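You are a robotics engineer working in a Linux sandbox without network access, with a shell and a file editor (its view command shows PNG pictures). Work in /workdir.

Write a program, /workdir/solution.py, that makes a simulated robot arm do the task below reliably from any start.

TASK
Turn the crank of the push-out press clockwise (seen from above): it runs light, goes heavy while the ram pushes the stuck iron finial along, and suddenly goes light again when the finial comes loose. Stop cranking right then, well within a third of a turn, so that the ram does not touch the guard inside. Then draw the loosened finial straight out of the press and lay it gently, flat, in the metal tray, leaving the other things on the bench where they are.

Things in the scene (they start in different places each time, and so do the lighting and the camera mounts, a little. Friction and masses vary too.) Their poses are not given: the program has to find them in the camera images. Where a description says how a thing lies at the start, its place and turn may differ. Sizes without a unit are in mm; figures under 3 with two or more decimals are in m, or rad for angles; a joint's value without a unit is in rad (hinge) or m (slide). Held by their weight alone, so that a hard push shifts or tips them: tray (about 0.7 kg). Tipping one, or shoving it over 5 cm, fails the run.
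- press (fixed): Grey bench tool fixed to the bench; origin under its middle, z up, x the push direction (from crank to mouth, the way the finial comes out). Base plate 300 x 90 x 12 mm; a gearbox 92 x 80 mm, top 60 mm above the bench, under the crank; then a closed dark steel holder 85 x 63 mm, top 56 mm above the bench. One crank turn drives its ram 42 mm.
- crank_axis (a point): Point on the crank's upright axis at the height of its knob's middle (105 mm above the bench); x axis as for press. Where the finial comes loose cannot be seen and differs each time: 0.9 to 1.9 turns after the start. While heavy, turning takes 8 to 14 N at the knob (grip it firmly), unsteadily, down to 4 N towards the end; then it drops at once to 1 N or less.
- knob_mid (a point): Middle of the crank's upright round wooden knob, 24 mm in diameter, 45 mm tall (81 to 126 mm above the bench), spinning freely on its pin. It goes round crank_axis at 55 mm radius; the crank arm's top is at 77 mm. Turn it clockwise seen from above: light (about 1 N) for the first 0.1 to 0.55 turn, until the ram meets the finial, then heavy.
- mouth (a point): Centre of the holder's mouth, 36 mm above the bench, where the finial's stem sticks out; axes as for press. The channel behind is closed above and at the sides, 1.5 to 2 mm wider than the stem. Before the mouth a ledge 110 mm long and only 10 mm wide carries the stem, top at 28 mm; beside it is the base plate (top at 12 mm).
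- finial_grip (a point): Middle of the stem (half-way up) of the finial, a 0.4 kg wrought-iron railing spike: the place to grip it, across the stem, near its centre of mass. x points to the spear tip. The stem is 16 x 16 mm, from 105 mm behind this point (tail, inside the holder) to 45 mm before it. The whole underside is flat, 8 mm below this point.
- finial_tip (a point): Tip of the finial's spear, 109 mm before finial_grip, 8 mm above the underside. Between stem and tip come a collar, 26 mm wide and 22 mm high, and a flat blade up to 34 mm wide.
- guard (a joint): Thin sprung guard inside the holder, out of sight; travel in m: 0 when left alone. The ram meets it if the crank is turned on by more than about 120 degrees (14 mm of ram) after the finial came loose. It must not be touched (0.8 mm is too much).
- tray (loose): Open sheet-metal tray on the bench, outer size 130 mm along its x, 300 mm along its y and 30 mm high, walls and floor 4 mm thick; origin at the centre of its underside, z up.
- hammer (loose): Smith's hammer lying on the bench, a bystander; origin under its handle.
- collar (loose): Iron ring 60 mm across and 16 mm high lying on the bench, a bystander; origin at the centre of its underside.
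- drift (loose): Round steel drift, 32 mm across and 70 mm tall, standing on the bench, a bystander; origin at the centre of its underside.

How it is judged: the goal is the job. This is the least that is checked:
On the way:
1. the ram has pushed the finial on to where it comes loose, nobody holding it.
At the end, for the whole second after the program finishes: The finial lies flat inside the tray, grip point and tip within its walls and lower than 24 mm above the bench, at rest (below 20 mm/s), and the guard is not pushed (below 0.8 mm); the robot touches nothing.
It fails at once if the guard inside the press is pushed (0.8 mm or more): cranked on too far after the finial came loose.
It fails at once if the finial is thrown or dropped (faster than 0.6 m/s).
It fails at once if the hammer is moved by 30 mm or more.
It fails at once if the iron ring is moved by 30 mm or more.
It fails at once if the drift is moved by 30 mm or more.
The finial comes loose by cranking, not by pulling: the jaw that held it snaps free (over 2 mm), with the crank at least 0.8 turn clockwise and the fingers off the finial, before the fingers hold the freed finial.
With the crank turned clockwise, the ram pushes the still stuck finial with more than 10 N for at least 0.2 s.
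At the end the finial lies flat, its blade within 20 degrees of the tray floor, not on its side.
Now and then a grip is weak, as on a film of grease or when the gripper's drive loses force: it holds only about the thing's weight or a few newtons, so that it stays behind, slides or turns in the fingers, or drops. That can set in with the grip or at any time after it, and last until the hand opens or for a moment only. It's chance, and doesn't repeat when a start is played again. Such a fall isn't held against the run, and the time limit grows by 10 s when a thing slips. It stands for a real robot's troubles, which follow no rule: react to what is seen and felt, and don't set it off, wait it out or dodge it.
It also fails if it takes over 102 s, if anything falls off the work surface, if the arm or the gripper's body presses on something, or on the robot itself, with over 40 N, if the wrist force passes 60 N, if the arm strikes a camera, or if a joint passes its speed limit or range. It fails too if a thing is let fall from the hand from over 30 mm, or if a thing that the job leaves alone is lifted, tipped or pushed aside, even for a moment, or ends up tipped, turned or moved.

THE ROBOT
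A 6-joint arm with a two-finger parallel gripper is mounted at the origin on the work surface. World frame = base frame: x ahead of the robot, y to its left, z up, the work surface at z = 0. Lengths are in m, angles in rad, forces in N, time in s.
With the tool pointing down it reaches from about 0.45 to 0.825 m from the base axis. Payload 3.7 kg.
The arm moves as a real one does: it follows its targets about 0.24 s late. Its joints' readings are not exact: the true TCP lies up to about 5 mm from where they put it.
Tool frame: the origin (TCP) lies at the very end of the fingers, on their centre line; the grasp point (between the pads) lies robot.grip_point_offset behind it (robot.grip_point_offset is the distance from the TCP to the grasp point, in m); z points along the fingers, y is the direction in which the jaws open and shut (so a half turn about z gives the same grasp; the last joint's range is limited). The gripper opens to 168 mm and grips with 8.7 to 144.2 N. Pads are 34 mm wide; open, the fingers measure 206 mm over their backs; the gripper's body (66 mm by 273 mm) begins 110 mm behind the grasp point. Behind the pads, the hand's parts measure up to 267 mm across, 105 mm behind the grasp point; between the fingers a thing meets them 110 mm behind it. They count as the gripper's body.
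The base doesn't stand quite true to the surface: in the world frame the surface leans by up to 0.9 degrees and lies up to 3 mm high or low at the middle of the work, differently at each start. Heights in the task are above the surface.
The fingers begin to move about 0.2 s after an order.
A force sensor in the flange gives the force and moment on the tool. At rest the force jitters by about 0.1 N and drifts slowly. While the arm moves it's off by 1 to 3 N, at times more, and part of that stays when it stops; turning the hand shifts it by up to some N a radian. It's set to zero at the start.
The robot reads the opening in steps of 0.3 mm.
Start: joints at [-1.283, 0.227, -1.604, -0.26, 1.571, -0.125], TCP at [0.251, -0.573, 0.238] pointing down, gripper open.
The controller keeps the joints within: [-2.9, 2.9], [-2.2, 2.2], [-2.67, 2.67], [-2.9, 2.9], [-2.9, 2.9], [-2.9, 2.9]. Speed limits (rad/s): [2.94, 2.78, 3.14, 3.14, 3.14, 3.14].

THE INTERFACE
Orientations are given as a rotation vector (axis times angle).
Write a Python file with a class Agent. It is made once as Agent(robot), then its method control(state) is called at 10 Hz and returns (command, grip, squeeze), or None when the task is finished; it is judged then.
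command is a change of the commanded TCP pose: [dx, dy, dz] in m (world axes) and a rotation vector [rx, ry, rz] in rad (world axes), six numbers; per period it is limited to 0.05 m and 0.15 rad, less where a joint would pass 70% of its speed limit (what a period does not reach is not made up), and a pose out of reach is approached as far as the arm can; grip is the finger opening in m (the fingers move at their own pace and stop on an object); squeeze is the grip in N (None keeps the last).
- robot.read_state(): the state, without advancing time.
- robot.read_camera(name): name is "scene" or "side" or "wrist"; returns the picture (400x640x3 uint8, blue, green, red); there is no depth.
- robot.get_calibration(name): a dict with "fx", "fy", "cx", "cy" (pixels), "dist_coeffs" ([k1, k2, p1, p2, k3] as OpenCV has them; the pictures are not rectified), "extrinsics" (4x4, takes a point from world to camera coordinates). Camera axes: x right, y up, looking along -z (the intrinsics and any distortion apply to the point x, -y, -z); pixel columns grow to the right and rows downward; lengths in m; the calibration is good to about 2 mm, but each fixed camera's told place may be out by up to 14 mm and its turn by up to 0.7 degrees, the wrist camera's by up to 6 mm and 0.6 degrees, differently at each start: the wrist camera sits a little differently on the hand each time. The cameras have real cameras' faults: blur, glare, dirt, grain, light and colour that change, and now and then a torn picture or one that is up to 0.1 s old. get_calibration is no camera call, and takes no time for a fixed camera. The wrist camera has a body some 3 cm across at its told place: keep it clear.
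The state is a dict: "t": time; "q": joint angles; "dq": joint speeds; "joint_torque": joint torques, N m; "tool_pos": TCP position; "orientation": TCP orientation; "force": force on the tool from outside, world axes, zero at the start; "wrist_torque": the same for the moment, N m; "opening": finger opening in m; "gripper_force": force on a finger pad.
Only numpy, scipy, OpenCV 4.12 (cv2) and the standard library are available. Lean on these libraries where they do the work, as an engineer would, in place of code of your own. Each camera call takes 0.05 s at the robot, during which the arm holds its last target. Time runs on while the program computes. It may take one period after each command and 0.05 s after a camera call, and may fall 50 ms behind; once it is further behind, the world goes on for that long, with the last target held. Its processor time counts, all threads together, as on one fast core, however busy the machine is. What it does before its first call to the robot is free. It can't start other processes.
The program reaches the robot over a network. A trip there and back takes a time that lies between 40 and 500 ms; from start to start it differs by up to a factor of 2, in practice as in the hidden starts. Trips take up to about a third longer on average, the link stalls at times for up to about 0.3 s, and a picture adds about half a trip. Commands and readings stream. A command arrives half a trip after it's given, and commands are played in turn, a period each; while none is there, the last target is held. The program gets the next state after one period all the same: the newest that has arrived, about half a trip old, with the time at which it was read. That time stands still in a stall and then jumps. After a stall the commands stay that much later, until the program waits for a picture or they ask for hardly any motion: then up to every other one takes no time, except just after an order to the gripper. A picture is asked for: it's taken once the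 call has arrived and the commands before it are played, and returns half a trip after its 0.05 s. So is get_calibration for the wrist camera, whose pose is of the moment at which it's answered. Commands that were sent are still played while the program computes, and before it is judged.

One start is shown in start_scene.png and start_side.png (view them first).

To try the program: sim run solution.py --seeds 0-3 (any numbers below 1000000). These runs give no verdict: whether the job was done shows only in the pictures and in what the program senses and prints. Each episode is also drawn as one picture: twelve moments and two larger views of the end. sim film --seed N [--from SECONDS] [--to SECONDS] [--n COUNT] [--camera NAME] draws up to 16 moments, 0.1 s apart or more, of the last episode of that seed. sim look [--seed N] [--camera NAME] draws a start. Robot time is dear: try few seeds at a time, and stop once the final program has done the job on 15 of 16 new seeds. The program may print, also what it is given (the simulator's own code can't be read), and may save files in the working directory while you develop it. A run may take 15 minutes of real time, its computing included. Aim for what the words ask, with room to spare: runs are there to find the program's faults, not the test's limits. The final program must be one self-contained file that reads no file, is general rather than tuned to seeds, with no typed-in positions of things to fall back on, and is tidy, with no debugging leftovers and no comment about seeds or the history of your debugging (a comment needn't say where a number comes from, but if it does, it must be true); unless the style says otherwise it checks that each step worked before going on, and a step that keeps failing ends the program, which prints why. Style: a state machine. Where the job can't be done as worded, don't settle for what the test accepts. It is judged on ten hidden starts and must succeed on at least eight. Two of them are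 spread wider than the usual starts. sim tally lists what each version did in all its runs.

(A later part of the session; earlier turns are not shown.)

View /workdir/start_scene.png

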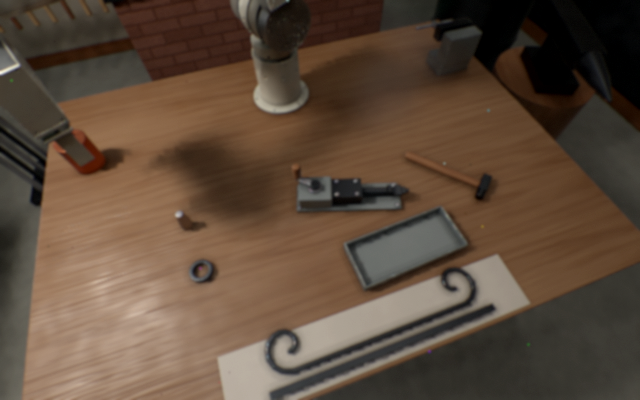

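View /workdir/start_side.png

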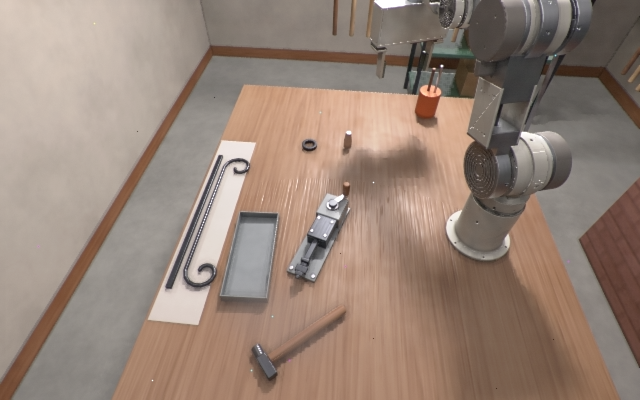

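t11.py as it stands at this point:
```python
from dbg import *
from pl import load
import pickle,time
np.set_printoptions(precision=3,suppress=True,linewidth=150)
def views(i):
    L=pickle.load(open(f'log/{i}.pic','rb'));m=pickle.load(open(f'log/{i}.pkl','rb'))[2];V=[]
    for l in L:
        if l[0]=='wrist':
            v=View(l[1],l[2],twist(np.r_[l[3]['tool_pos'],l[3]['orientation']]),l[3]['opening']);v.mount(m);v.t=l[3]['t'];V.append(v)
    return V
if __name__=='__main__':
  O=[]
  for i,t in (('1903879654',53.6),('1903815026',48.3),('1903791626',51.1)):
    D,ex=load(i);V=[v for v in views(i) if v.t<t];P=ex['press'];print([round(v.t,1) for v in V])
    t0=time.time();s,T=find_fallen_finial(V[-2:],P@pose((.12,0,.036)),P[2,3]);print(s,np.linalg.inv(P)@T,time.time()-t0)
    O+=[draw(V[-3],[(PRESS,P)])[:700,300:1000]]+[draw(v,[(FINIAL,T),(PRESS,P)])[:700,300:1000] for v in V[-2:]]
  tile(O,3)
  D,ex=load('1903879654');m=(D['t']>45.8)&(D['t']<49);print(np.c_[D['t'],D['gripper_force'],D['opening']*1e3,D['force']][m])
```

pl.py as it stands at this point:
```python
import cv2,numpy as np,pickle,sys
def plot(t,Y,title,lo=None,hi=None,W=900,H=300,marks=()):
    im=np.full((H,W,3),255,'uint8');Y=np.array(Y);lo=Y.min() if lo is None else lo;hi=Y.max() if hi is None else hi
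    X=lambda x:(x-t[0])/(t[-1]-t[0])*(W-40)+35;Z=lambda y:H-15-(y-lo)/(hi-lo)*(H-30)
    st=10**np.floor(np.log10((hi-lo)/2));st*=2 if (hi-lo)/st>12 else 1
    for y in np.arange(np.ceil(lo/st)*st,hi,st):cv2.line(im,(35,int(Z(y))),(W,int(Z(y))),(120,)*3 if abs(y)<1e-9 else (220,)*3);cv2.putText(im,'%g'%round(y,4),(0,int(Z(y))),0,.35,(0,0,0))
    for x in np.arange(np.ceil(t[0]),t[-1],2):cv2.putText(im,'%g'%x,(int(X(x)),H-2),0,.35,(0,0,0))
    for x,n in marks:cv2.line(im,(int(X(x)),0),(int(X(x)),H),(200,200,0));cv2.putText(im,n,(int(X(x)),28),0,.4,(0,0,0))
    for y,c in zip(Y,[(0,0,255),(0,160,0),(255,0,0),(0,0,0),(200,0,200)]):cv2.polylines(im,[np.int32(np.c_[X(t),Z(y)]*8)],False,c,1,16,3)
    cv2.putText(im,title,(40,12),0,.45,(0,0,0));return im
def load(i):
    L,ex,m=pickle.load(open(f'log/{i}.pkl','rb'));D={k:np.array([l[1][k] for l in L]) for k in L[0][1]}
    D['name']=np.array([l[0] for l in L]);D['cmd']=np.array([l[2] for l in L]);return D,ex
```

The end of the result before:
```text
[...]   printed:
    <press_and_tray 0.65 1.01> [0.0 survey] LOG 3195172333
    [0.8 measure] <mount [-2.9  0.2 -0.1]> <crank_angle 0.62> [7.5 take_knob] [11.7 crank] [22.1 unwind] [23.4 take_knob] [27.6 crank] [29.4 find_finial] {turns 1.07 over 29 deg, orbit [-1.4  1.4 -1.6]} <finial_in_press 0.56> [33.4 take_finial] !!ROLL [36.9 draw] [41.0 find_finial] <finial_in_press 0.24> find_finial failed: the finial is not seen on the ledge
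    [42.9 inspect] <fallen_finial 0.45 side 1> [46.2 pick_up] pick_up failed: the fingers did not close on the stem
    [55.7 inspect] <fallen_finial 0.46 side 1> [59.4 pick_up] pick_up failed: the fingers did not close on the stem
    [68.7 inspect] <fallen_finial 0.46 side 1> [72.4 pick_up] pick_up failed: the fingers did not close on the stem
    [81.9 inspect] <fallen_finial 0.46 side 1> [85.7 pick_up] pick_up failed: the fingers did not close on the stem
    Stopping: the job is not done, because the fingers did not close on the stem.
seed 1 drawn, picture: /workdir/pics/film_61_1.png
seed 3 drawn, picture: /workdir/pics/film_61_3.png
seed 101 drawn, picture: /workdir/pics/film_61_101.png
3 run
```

```bash
cd /workdir && sed -n 838,902p solution.py; cat pl.py
cat > t20.py <<'E'
from t11 import *
O=[]
for i in ('3195121369','3195070806','3195172333'):
    D,ex=load(i);P=ex['press'];V=views(i)
    L=pickle.load(open(f'log/{i}.pkl','rb'))[0]
    tp=[l[1]['t'] for l in L if l[0]=='pick_up'][0]
    W=[v for v in V if v.t<=tp+.1][-2:]
    s,T,side=find_fallen_finial(W,P@pose((.14,0,.036)),P,ex["tray"],.11,.9)
    print(i,'%.2f'%s,side,local(P,T[:3,3]),'x',T[:3,0]@P[:3,:3],'z',T[:3,2]@P[:3,:3],'tail',local(P,apply(T,(-.105,0,0))),'tip',local(P,apply(T,(.109,0,0))))
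    for l in L:
        if l[0]=='pick_up' and l[3]==0 and l[1]['t']<tp+13 and l[1]['opening']>0.001: print('   %.1f'%l[1]['t'],local(P,l[1]['tool_pos']),'%.4f'%l[1]['opening'],l[5])
    O+=[draw(w,[(FINIAL_LYING[side],T)],3)[:1000,500:1400] for w in W]
O=[cv2.resize(o,None,fx=.7,fy=.7) for o in O]
tile([O[0],O[2],O[4],O[1],O[3],O[5]],3)
E
python3 t20.py
```

View /workdir/m.png

```text
                    return "unwind"
            step = np.clip(min(step + 0.02, MAX_LEAD - (reached - self.angle), 0.6 * wrist_left), 0, CRANK_STEP)
            yield self.turn(step)
        raise StepFailed("the crank does not move", "find_knob")

    def unwind(self):
        """Let the springy drive relax before letting go, so that the knob stays between the fingers."""
        periods = int(self.wound_up / CRANK_STEP) + 1
        for _ in range(periods):
            yield self.turn(-self.wound_up / periods)
        yield from self.arm.release(KNOB_OPENING)
        return "take_knob"

    # Drawing the finial out

    def find_finial(self):
        arm = self.arm
        yield from arm.release(KNOB_OPENING)
        yield from arm.rise(self.press[2, 3] + CLEAR_HEIGHT)
        yield from arm.move(apply(self.press, (0.105, 0, CLEAR_HEIGHT)), grasp_yaw(self.press))
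        view = arm.picture()
        _, press = search([view], PRESS, self.press, 0.003, MM, 0.0, 0.01, 0.8)
        lying = [(FINIAL, self.press @ pose((0.11, 0, STEM_HEIGHT)))]
        share, press, _ = fit([view], PRESS, [press], [0.002, 0.002, 0.002, 0.001, 0.001, 0.002], behind=lying)
        if share > 0.5:
            self.press = press
        score, self.finial = find_finial_in_press(view, self.press)
        self.side = 0
        if score < FINIAL_ON_LEDGE:
            self.finial = self.press @ pose((0.14, 0, STEM_HEIGHT))
            raise StepFailed("the finial is not seen on the ledge", "inspect")
        return "pick_up" if self.droop() > 0.015 else "take_finial"

    def take_finial(self):
        """Grip on the press's centre line, which sets the finial straight."""
        self.finial = self.press @ pose((local(self.press, self.finial[:3, 3])[0], 0, STEM_HEIGHT))
        yield from self.grip_stem(self.finial[:3, 3] + (TIP_CLEARANCE - STEM_HALF) * UP, STEM_OPENING)
        return "draw"

    def grip_stem(self, place, opening, feel=0.0):
        """Grip with the fingertips at place, feeling for the ground over the last stretch feel."""
        arm = self.arm
        arm.opening = opening
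        yield from arm.glide(place + 0.04 * UP, grasp_yaw(self.finial), speed=0.2)
        yield from arm.move(place + feel * UP, speed=0.06)
        yield from arm.wait(0.2)
        arm.tare()
        while arm.target[2] > place[2] + 0.1 * MM:
            if arm.force[2] > 3:
                yield from arm.move(np.r_[place[:2], arm.position[2] + 0.004])
                break
            yield arm.step(arm.target - 0.3 * MM * UP)
        if not 0.012 < (yield from arm.close(STEM_SQUEEZE)) < 0.023:
            yield from arm.release(opening)
            raise StepFailed("the fingers did not close on the stem", "inspect")
        self.held = np.linalg.inv(arm.tool) @ self.finial

    def draw(self):
        """Pull the finial out, with a look while the channel still holds its tail and one when it is clear."""
        arm = self.arm
        yield arm.step(arm.target + 0.7 * MM * UP)      # takes the weight off the ledge
        for tail_goal in (-0.012, 0.007, 0.007):
            distance = tail_goal - self.tail_from_mouth()[0]
            if distance < 0.003:
                continue
import cv2,numpy as np,pickle,sys
def plot(t,Y,title,lo=None,hi=None,W=900,H=300,marks=()):
    im=np.full((H,W,3),255,'uint8');Y=np.array(Y);lo=Y.min() if lo is None else lo;hi=Y.max() if hi is None else hi
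    X=lambda x:(x-t[0])/(t[-1]-t[0])*(W-40)+35;Z=lambda y:H-15-(y-lo)/(hi-lo)*(H-30)
    st=10**np.floor(np.log10((hi-lo)/2));st*=2 if (hi-lo)/st>12 else 1
    for y in np.arange(np.ceil(lo/st)*st,hi,st):cv2.line(im,(35,int(Z(y))),(W,int(Z(y))),(120,)*3 if abs(y)<1e-9 else (220,)*3);cv2.putText(im,'%g'%round(y,4),(0,int(Z(y))),0,.35,(0,0,0))
    for x in np.arange(np.ceil(t[0]),t[-1],2):cv2.putText(im,'%g'%x,(int(X(x)),H-2),0,.35,(0,0,0))
    for x,n in marks:cv2.line(im,(int(X(x)),0),(int(X(x)),H),(200,200,0));cv2.putText(im,n,(int(X(x)),28),0,.4,(0,0,0))
    for y,c in zip(Y,[(0,0,255),(0,160,0),(255,0,0),(0,0,0),(200,0,200)]):cv2.polylines(im,[np.int32(np.c_[X(t),Z(y)]*8)],False,c,1,16,3)
    cv2.putText(im,title,(40,12),0,.45,(0,0,0));return im
def load(i):
    L,ex,m=pickle.load(open(f'log/{i}.pkl','rb'));D={k:np.array([l[1][k] for l in L]) for k in L[0][1]}
    D['name']=np.array([l[0] for l in L]);D['cmd']=np.array([l[2] for l in L]);return D,ex
3195121369 0.57 1 [0.142 0.022 0.013] x [0.996 0.084 0.013] z [-0.005 -0.097  0.995] tail [0.037 0.013 0.011] tip [0.251 0.031 0.014]
   49.8 [0.164 0.024 0.018] 0.0340 [-0.117 -0.158  0.758]
   49.9 [0.164 0.024 0.018] 0.0340 [-0.099 -0.382  1.185]
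   50.0 [0.164 0.024 0.018] 0.0340 [-0.278 -0.34   0.877]
   50.1 [0.164 0.024 0.017] 0.0340 [ 0.    -0.074  1.055]
   50.2 [0.164 0.024 0.017] 0.0334 [-0.627 -0.228  0.963]
   50.3 [0.164 0.024 0.017] 0.0219 [-0.413 -0.194  0.922]
   50.4 [0.164 0.024 0.017] 0.0158 [-1.151 -0.633  2.572]
   50.5 [0.164 0.024 0.017] 0.0158 [-1.018 -0.568  2.511]
   50.6 [0.164 0.024 0.017] 0.0158 [-1.082 -0.204  1.477]
   50.7 [0.164 0.024 0.017] 0.0158 [-0.799 -0.25   1.857]
   50.8 [0.164 0.024 0.017] 0.0158 [-0.91  -0.275  1.768]
   50.9 [0.164 0.024 0.017] 0.0158 [-0.776 -0.057  1.704]
   51.0 [0.164 0.024 0.017] 0.0158 [ 1.887  0.723 -0.405]
   51.1 [0.164 0.024 0.017] 0.0158 [ 1.604  0.626 -0.663]
   51.2 [0.164 0.025 0.017] 0.0158 [ 2.083  0.186 -0.292]
   51.3 [0.164 0.025 0.017] 0.0158 [ 0.765 -0.746 -0.519]
   51.4 [0.166 0.025 0.018] 0.0158 [-2.14  -1.542 -0.244]
   51.5 [0.167 0.024 0.018] 0.0158 [-1.613 -1.854 -0.785]
3195070806 0.50 1 [0.141 0.016 0.042] x [ 0.989  0.004 -0.146] z [ 0.146 -0.009  0.989] tail [0.037 0.016 0.058] tip [0.249 0.017 0.026]
   48.5 [0.142 0.016 0.039] 0.0340 [0.421 0.915 0.271]
   48.6 [0.142 0.016 0.039] 0.0340 [0.423 1.096 0.076]
   48.6 [0.142 0.016 0.039] 0.0340 [0.089 0.8   0.459]
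   48.8 [0.142 0.016 0.039] 0.0340 [0.016 0.721 0.403]
   48.8 [0.142 0.016 0.038] 0.0322 [0.483 0.491 0.408]
   48.9 [0.142 0.016 0.038] 0.0182 [0.254 0.892 0.428]
   49.0 [0.142 0.016 0.038] 0.0040 [0.221 0.989 0.435]
3195172333 0.54 1 [0.143 0.016 0.008] x [0.994 0.012 0.106] z [-0.106 -0.049  0.993] tail [ 0.039  0.015 -0.003] tip [0.251 0.017 0.02 ]
   53.7 [0.141 0.014 0.038] 0.0340 [-0.258 -0.214 -0.318]
   54.0 [0.141 0.014 0.037] 0.0340 [-0.336  0.022  0.114]
   54.1 [0.141 0.014 0.037] 0.0340 [-0.44   0.049  0.252]
   54.2 [0.141 0.014 0.037] 0.0340 [-0.332 -0.01   0.199]
   54.3 [0.141 0.014 0.037] 0.0340 [-0.633 -0.255  0.014]
   54.4 [0.141 0.014 0.037] 0.0340 [-0.746 -0.394  0.327]
   54.5 [0.141 0.014 0.037] 0.0255 [-0.727 -0.492 -0.123]
   54.6 [0.141 0.014 0.037] 0.0106 [-0.58  -0.357  0.145]
   54.7 [0.141 0.014 0.037] 0.0021 [-0.584 -0.452  0.27 ]
```

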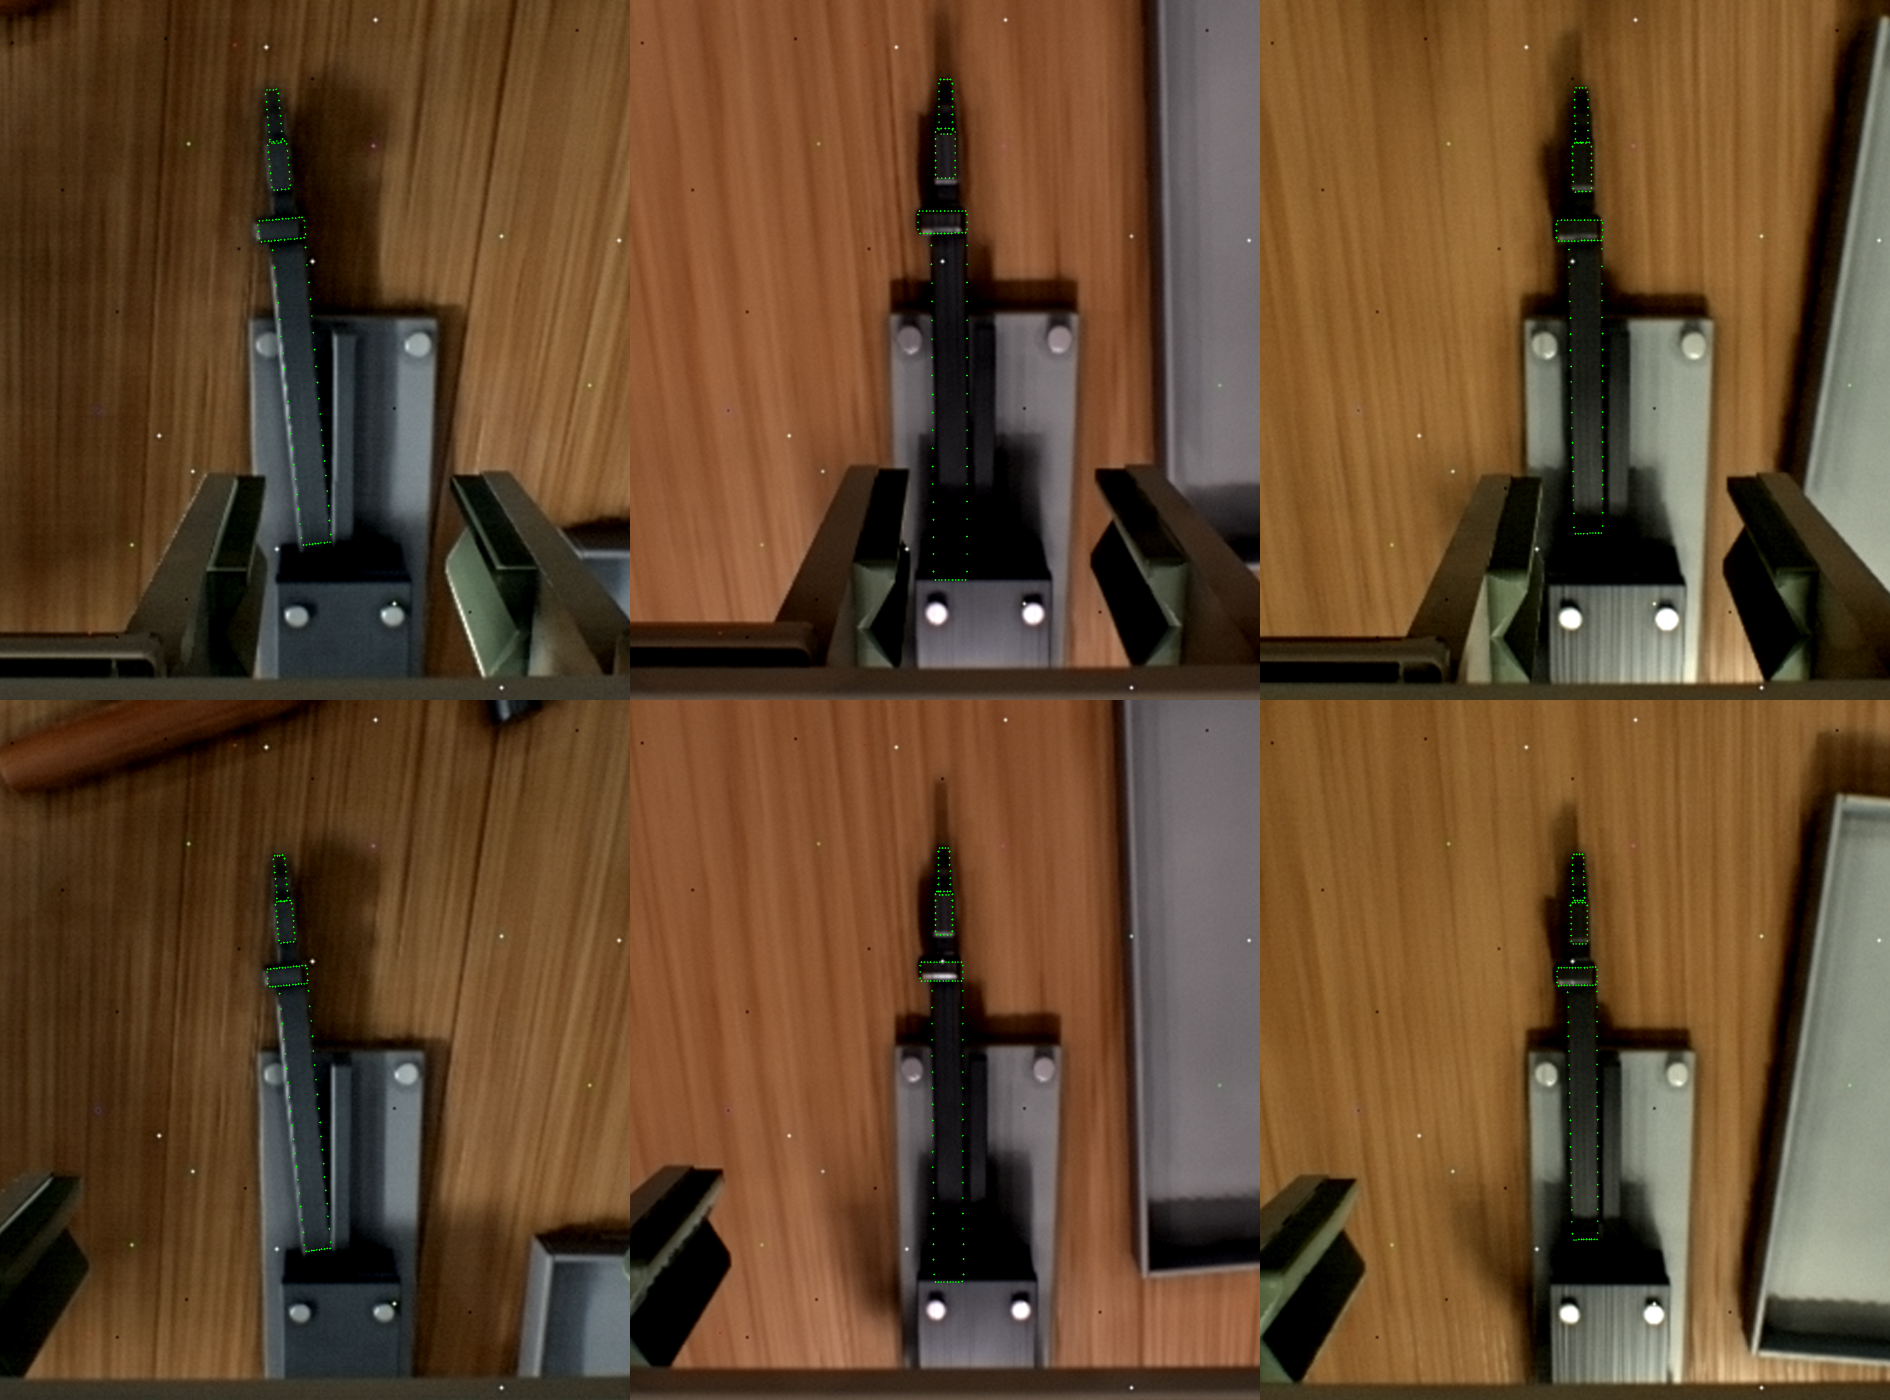

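```bash
cd /workdir && cat > t21.py <<'E'
from t11 import *
i='3195121369';D,ex=load(i);P=ex['press'];L=pickle.load(open(f'log/{i}.pkl','rb'))[0]
for l in L:
    t=l[1]['t']
    if 46<t<52.6 or 66.5<t<71: print(l[0],'%.1f'%t,local(P,l[1]['tool_pos'])*1e3,'%.4f %.1f'%(l[1]['opening'],l[1]['gripper_force']),l[5])
E
python3 t21.py; sim film --seed 1 --from 50 --to 53 --n 8 --camera side
```

```text
pick_up 46.0 [163.925  24.275  29.213] 0.0340 0.0 [-0.547 -0.053  0.139]
pick_up 46.1 [163.933  24.272  28.945] 0.0340 0.0 [-0.421  0.472  0.007]
pick_up 46.2 [163.929  24.267  28.696] 0.0340 0.0 [-0.645 -0.116  0.101]
pick_up 46.3 [163.931  24.27   28.343] 0.0340 0.0 [-0.646  0.107  0.329]
pick_up 46.4 [163.928  24.27   28.021] 0.0340 0.0 [-0.653  0.296  0.485]
pick_up 46.5 [163.927  24.275  27.767] 0.0340 0.0 [-0.793  0.099  0.558]
pick_up 46.6 [163.928  24.256  27.487] 0.0340 0.0 [-0.572 -0.191  0.712]
pick_up 46.7 [163.937  24.256  27.249] 0.0340 0.0 [-0.16   0.234  0.407]
pick_up 46.8 [163.93   24.261  26.92 ] 0.0340 0.0 [ 0.013 -0.053  0.629]
pick_up 46.9 [163.931  24.261  26.619] 0.0340 0.0 [0.105 0.323 0.332]
pick_up 47.0 [163.929  24.262  26.366] 0.0340 0.0 [-0.339  0.195  0.766]
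pick_up 47.1 [163.933  24.266  26.066] 0.0340 0.0 [-0.232  0.378  0.692]
pick_up 47.2 [163.929  24.262  25.718] 0.0340 0.0 [-0.356  0.03   0.472]
pick_up 47.3 [163.933  24.257  25.397] 0.0340 0.0 [-0.222  0.039  0.121]
pick_up 47.4 [163.927  24.259  25.166] 0.0340 0.0 [-0.532 -0.009  0.281]
pick_up 47.5 [163.932  24.257  24.844] 0.0340 0.0 [-0.423 -0.023  0.727]
pick_up 47.6 [163.926  24.25   24.549] 0.0340 0.0 [-0.277 -0.351  0.625]
pick_up 47.7 [163.93   24.252  24.271] 0.0340 0.0 [-0.197 -0.024  0.661]
pick_up 47.8 [163.936  24.251  23.923] 0.0340 0.0 [0.098 0.144 0.687]
pick_up 47.9 [163.926  24.25   23.621] 0.0340 0.0 [0.051 0.18  0.748]
pick_up 48.0 [163.956  24.265  23.365] 0.0340 0.0 [0.172 0.372 0.885]
pick_up 48.1 [163.99   24.272  22.995] 0.0340 0.0 [0.141 0.274 0.686]
pick_up 48.2 [163.987  24.269  22.771] 0.0340 0.0 [0.48  0.217 0.831]
pick_up 48.3 [163.984  24.273  22.417] 0.0340 0.0 [0.267 0.394 0.79 ]
pick_up 48.4 [163.99   24.266  22.122] 0.0340 0.0 [0.6   0.534 0.943]
pick_up 48.5 [163.986  24.266  21.797] 0.0340 0.0 [0.356 0.298 0.76 ]
pick_up 48.6 [163.987  24.268  21.542] 0.0340 0.0 [0.304 0.354 1.087]
pick_up 48.7 [163.992  24.265  21.22 ] 0.0340 0.0 [-0.004  0.527  0.554]
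pick_up 48.8 [163.991  24.261  20.924] 0.0340 0.0 [0.23  0.338 0.647]
pick_up 48.9 [163.991  24.263  20.622] 0.0340 0.0 [0.084 0.354 1.074]
pick_up 49.0 [163.986  24.26   20.32 ] 0.0340 0.0 [0.266 0.031 1.013]
pick_up 49.1 [163.986  24.265  20.013] 0.0340 0.0 [-0.014  0.029  1.08 ]
pick_up 49.2 [163.986  24.258  19.722] 0.0340 0.0 [-0.081 -0.157  0.876]
pick_up 49.3 [163.982  24.26   19.444] 0.0340 0.0 [0.07  0.339 0.853]
pick_up 49.3 [163.987  24.259  19.393] 0.0340 0.0 [0.186 0.117 0.617]
pick_up 49.5 [163.985  24.255  18.82 ] 0.0340 0.0 [ 0.031 -0.057  0.572]
pick_up 49.6 [163.987  24.273  18.558] 0.0340 0.0 [-0.086 -0.101  0.44 ]
pick_up 49.7 [163.986  24.256  18.315] 0.0340 0.0 [-0.017 -0.39   0.708]
pick_up 49.8 [163.991  24.237  18.092] 0.0340 0.0 [-0.117 -0.158  0.758]
pick_up 49.9 [163.987  24.24   17.774] 0.0340 0.0 [-0.099 -0.382  1.185]
pick_up 50.0 [163.989  24.251  17.515] 0.0340 0.0 [-0.278 -0.34   0.877]
pick_up 50.1 [163.984  24.256  17.189] 0.0340 0.0 [ 0.    -0.074  1.055]
pick_up 50.2 [163.973  24.286  16.936] 0.0334 0.0 [-0.627 -0.228  0.963]
pick_up 50.3 [163.981  24.276  16.872] 0.0219 0.0 [-0.413 -0.194  0.922]
pick_up 50.4 [164.005  24.282  16.862] 0.0158 20.0 [-1.151 -0.633  2.572]
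pick_up 50.5 [164.004  24.282  16.86 ] 0.0158 20.0 [-1.018 -0.568  2.511]
pick_up 50.6 [164.015  24.289  16.858] 0.0158 20.0 [-1.082 -0.204  1.477]
pick_up 50.7 [164.01   24.287  16.858] 0.0158 20.0 [-0.799 -0.25   1.857]
pick_up 50.8 [164.012  24.292  16.853] 0.0158 20.0 [-0.91  -0.275  1.768]
pick_up 50.9 [164.016  24.287  16.86 ] 0.0158 20.0 [-0.776 -0.057  1.704]
pick_up 51.0 [163.986  24.401  16.989] 0.0158 20.0 [ 1.887  0.723 -0.405]
pick_up 51.1 [163.959  24.478  17.264] 0.0158 20.0 [ 1.604  0.626 -0.663]
pick_up 51.2 [163.961  24.6    17.306] 0.0158 20.0 [ 2.083  0.186 -0.292]
pick_up 51.3 [164.414  24.637  17.384] 0.0158 20.0 [ 0.765 -0.746 -0.519]
pick_up 51.4 [165.72   24.654  17.674] 0.0158 20.0 [-2.14  -1.542 -0.244]
pick_up 51.5 [167.138  24.39   18.111] 0.0158 20.0 [-1.613 -1.854 -0.785]
carry 51.6 [167.708  24.299  18.108] 0.0158 20.0 [-2.67  -1.898  0.156]
carry 51.7 [167.933  24.29   17.99 ] 0.0158 20.0 [-2.904 -1.412  1.076]
carry 51.8 [167.994  24.297  17.936] 0.0158 20.0 [-2.791 -1.145  1.159]
carry 51.9 [167.959  24.456  18.056] 0.0158 20.0 [ 1.403  0.052 -0.803]
carry 52.0 [167.877  24.835  20.397] 0.0158 20.0 [ 1.25   0.161 -2.423]
carry 52.1 [167.924  24.686  24.468] 0.0155 20.0 [-0.747 -0.04  -1.889]
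inspect 52.2 [168.101  24.05   31.638] 0.0024 0.0 [-0.079 -0.009 -0.273]
inspect 52.3 [168.203  23.757  37.201] 0.0006 0.0 [-0.101  0.133  0.191]
inspect 52.4 [168.185  23.869  42.763] 0.0006 0.0 [-0.129  0.562  0.166]
inspect 52.5 [168.282  23.508  47.762] 0.0006 0.0 [-0.568  0.34   0.966]
pick_up 66.6 [164.156  23.394  19.997] 0.0340 0.0 [-0.618 -0.153  0.526]
pick_up 66.7 [164.154  23.392  19.696] 0.0340 0.0 [-0.332 -0.146  0.243]
pick_up 66.8 [164.154  23.388  19.401] 0.0340 0.0 [-0.513  0.218  0.016]
pick_up 66.9 [164.156  23.392  19.07 ] 0.0340 0.0 [-0.646  0.06  -0.03 ]
pick_up 67.0 [164.156  23.39   18.77 ] 0.0340 0.0 [-0.951 -0.305  0.086]
pick_up 67.1 [164.158  23.385  18.503] 0.0340 0.0 [-0.914 -0.1    0.366]
pick_up 67.2 [164.154  23.385  18.2  ] 0.0340 0.0 [-0.594 -0.039  0.404]
pick_up 67.3 [164.156  23.385  17.897] 0.0340 0.0 [-0.502 -0.273  0.464]
pick_up 67.4 [164.154  23.382  17.598] 0.0340 0.0 [-0.42  -0.436  0.08 ]
pick_up 67.5 [164.158  23.381  17.299] 0.0340 0.0 [-0.523 -0.416  0.135]
pick_up 67.6 [164.146  23.412  17.02 ] 0.0340 0.0 [-0.584 -0.157  0.295]
pick_up 67.7 [164.142  23.418  16.894] 0.0286 0.0 [-0.467 -0.298  0.094]
pick_up 67.8 [164.157  23.455  16.84 ] 0.0158 19.9 [-3.391 -1.928  4.756]
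pick_up 67.9 [164.164  23.433  16.855] 0.0158 20.0 [-1.67  -0.522  1.657]
pick_up 68.0 [164.168  23.435  16.853] 0.0158 20.0 [-1.696 -0.674  1.587]
pick_up 68.1 [164.168  23.437  16.853] 0.0158 20.0 [-1.615 -0.517  1.232]
pick_up 68.2 [164.174  23.431  16.857] 0.0158 20.0 [-1.675 -0.54   1.514]
pick_up 68.3 [164.169  23.434  16.851] 0.0158 20.0 [-1.934 -0.482  1.276]
pick_up 68.4 [164.153  23.477  16.881] 0.0158 20.0 [ 1.776  0.376 -1.007]
pick_up 68.5 [164.076  23.837  16.919] 0.0158 20.0 [ 0.392 -0.073 -3.725]
pick_up 68.6 [164.123  24.058  16.936] 0.0158 20.0 [-0.014 -0.378 -4.081]
pick_up 68.7 [164.677  24.304  16.941] 0.0158 20.0 [-0.234 -0.575 -4.31 ]
pick_up 68.8 [165.765  24.112  17.323] 0.0158 20.0 [-0.511 -0.65  -4.721]
pick_up 68.9 [167.227  23.533  18.06 ] 0.0158 20.0 [-1.099 -0.266 -4.397]
carry 69.0 [167.886  23.349  18.289] 0.0158 20.0 [-0.894 -0.446 -4.413]
carry 69.1 [168.086  23.39   18.113] 0.0158 20.0 [-0.677 -0.966 -4.204]
carry 69.2 [168.098  23.44   17.933] 0.0158 20.0 [-0.377 -0.889 -4.038]
carry 69.3 [168.009  23.848  17.716] 0.0158 20.0 [-0.335 -0.479 -4.553]
carry 69.4 [167.867  24.481  18.99 ] 0.0158 20.0 [-1.116 -1.129 -5.595]
carry 69.5 [167.972  24.145  23.063] 0.0158 20.0 [-0.472 -0.328 -5.832]
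carry 69.6 [168.217  23.331  29.567] 0.0158 20.0 [-0.383 -0.538 -4.996]
carry 69.7 [168.306  23.078  35.786] 0.0158 20.0 [-0.362  0.499 -5.19 ]
carry 69.8 [168.282  23.204  41.113] 0.0158 20.0 [-0.6    0.864 -4.825]
carry 69.9 [168.242  23.326  45.994] 0.0158 20.0 [-0.395 -0.043 -5.508]
carry 70.0 [168.194  23.394  51.442] 0.0158 20.0 [-0.436  0.523 -4.322]
carry 70.1 [168.189  23.434  57.441] 0.0158 20.0 [-0.341 -0.794 -4.856]
carry 70.2 [168.187  23.461  62.545] 0.0158 20.0 [-0.617 -0.23  -5.414]
carry 70.3 [168.187  23.489  68.117] 0.0158 20.0 [-0.8   -0.219 -5.154]
carry 70.4 [168.186  23.523  73.69 ] 0.0158 20.0 [-1.175 -0.131 -4.539]
carry 70.5 [168.189  23.554  79.734] 0.0158 20.0 [ 0.038  0.246 -5.197]
carry 70.6 [168.186  23.56   85.329] 0.0158 20.0 [-0.039  0.39  -5.437]
carry 70.7 [168.24   23.384  90.189] 0.0158 20.0 [-0.794  0.277 -4.445]
carry 70.8 [168.471  22.472  94.095] 0.0158 20.0 [-0.465 -0.213 -4.158]
carry 70.8 [168.886  20.267  95.886] 0.0158 20.0 [-1.485  0.007 -4.718]
carry 71.0 [168.988  13.303  96.901] 0.0158 20.0 [-2.069 -0.635 -4.337]
picture: /workdir/pics/part_4_1.png
```

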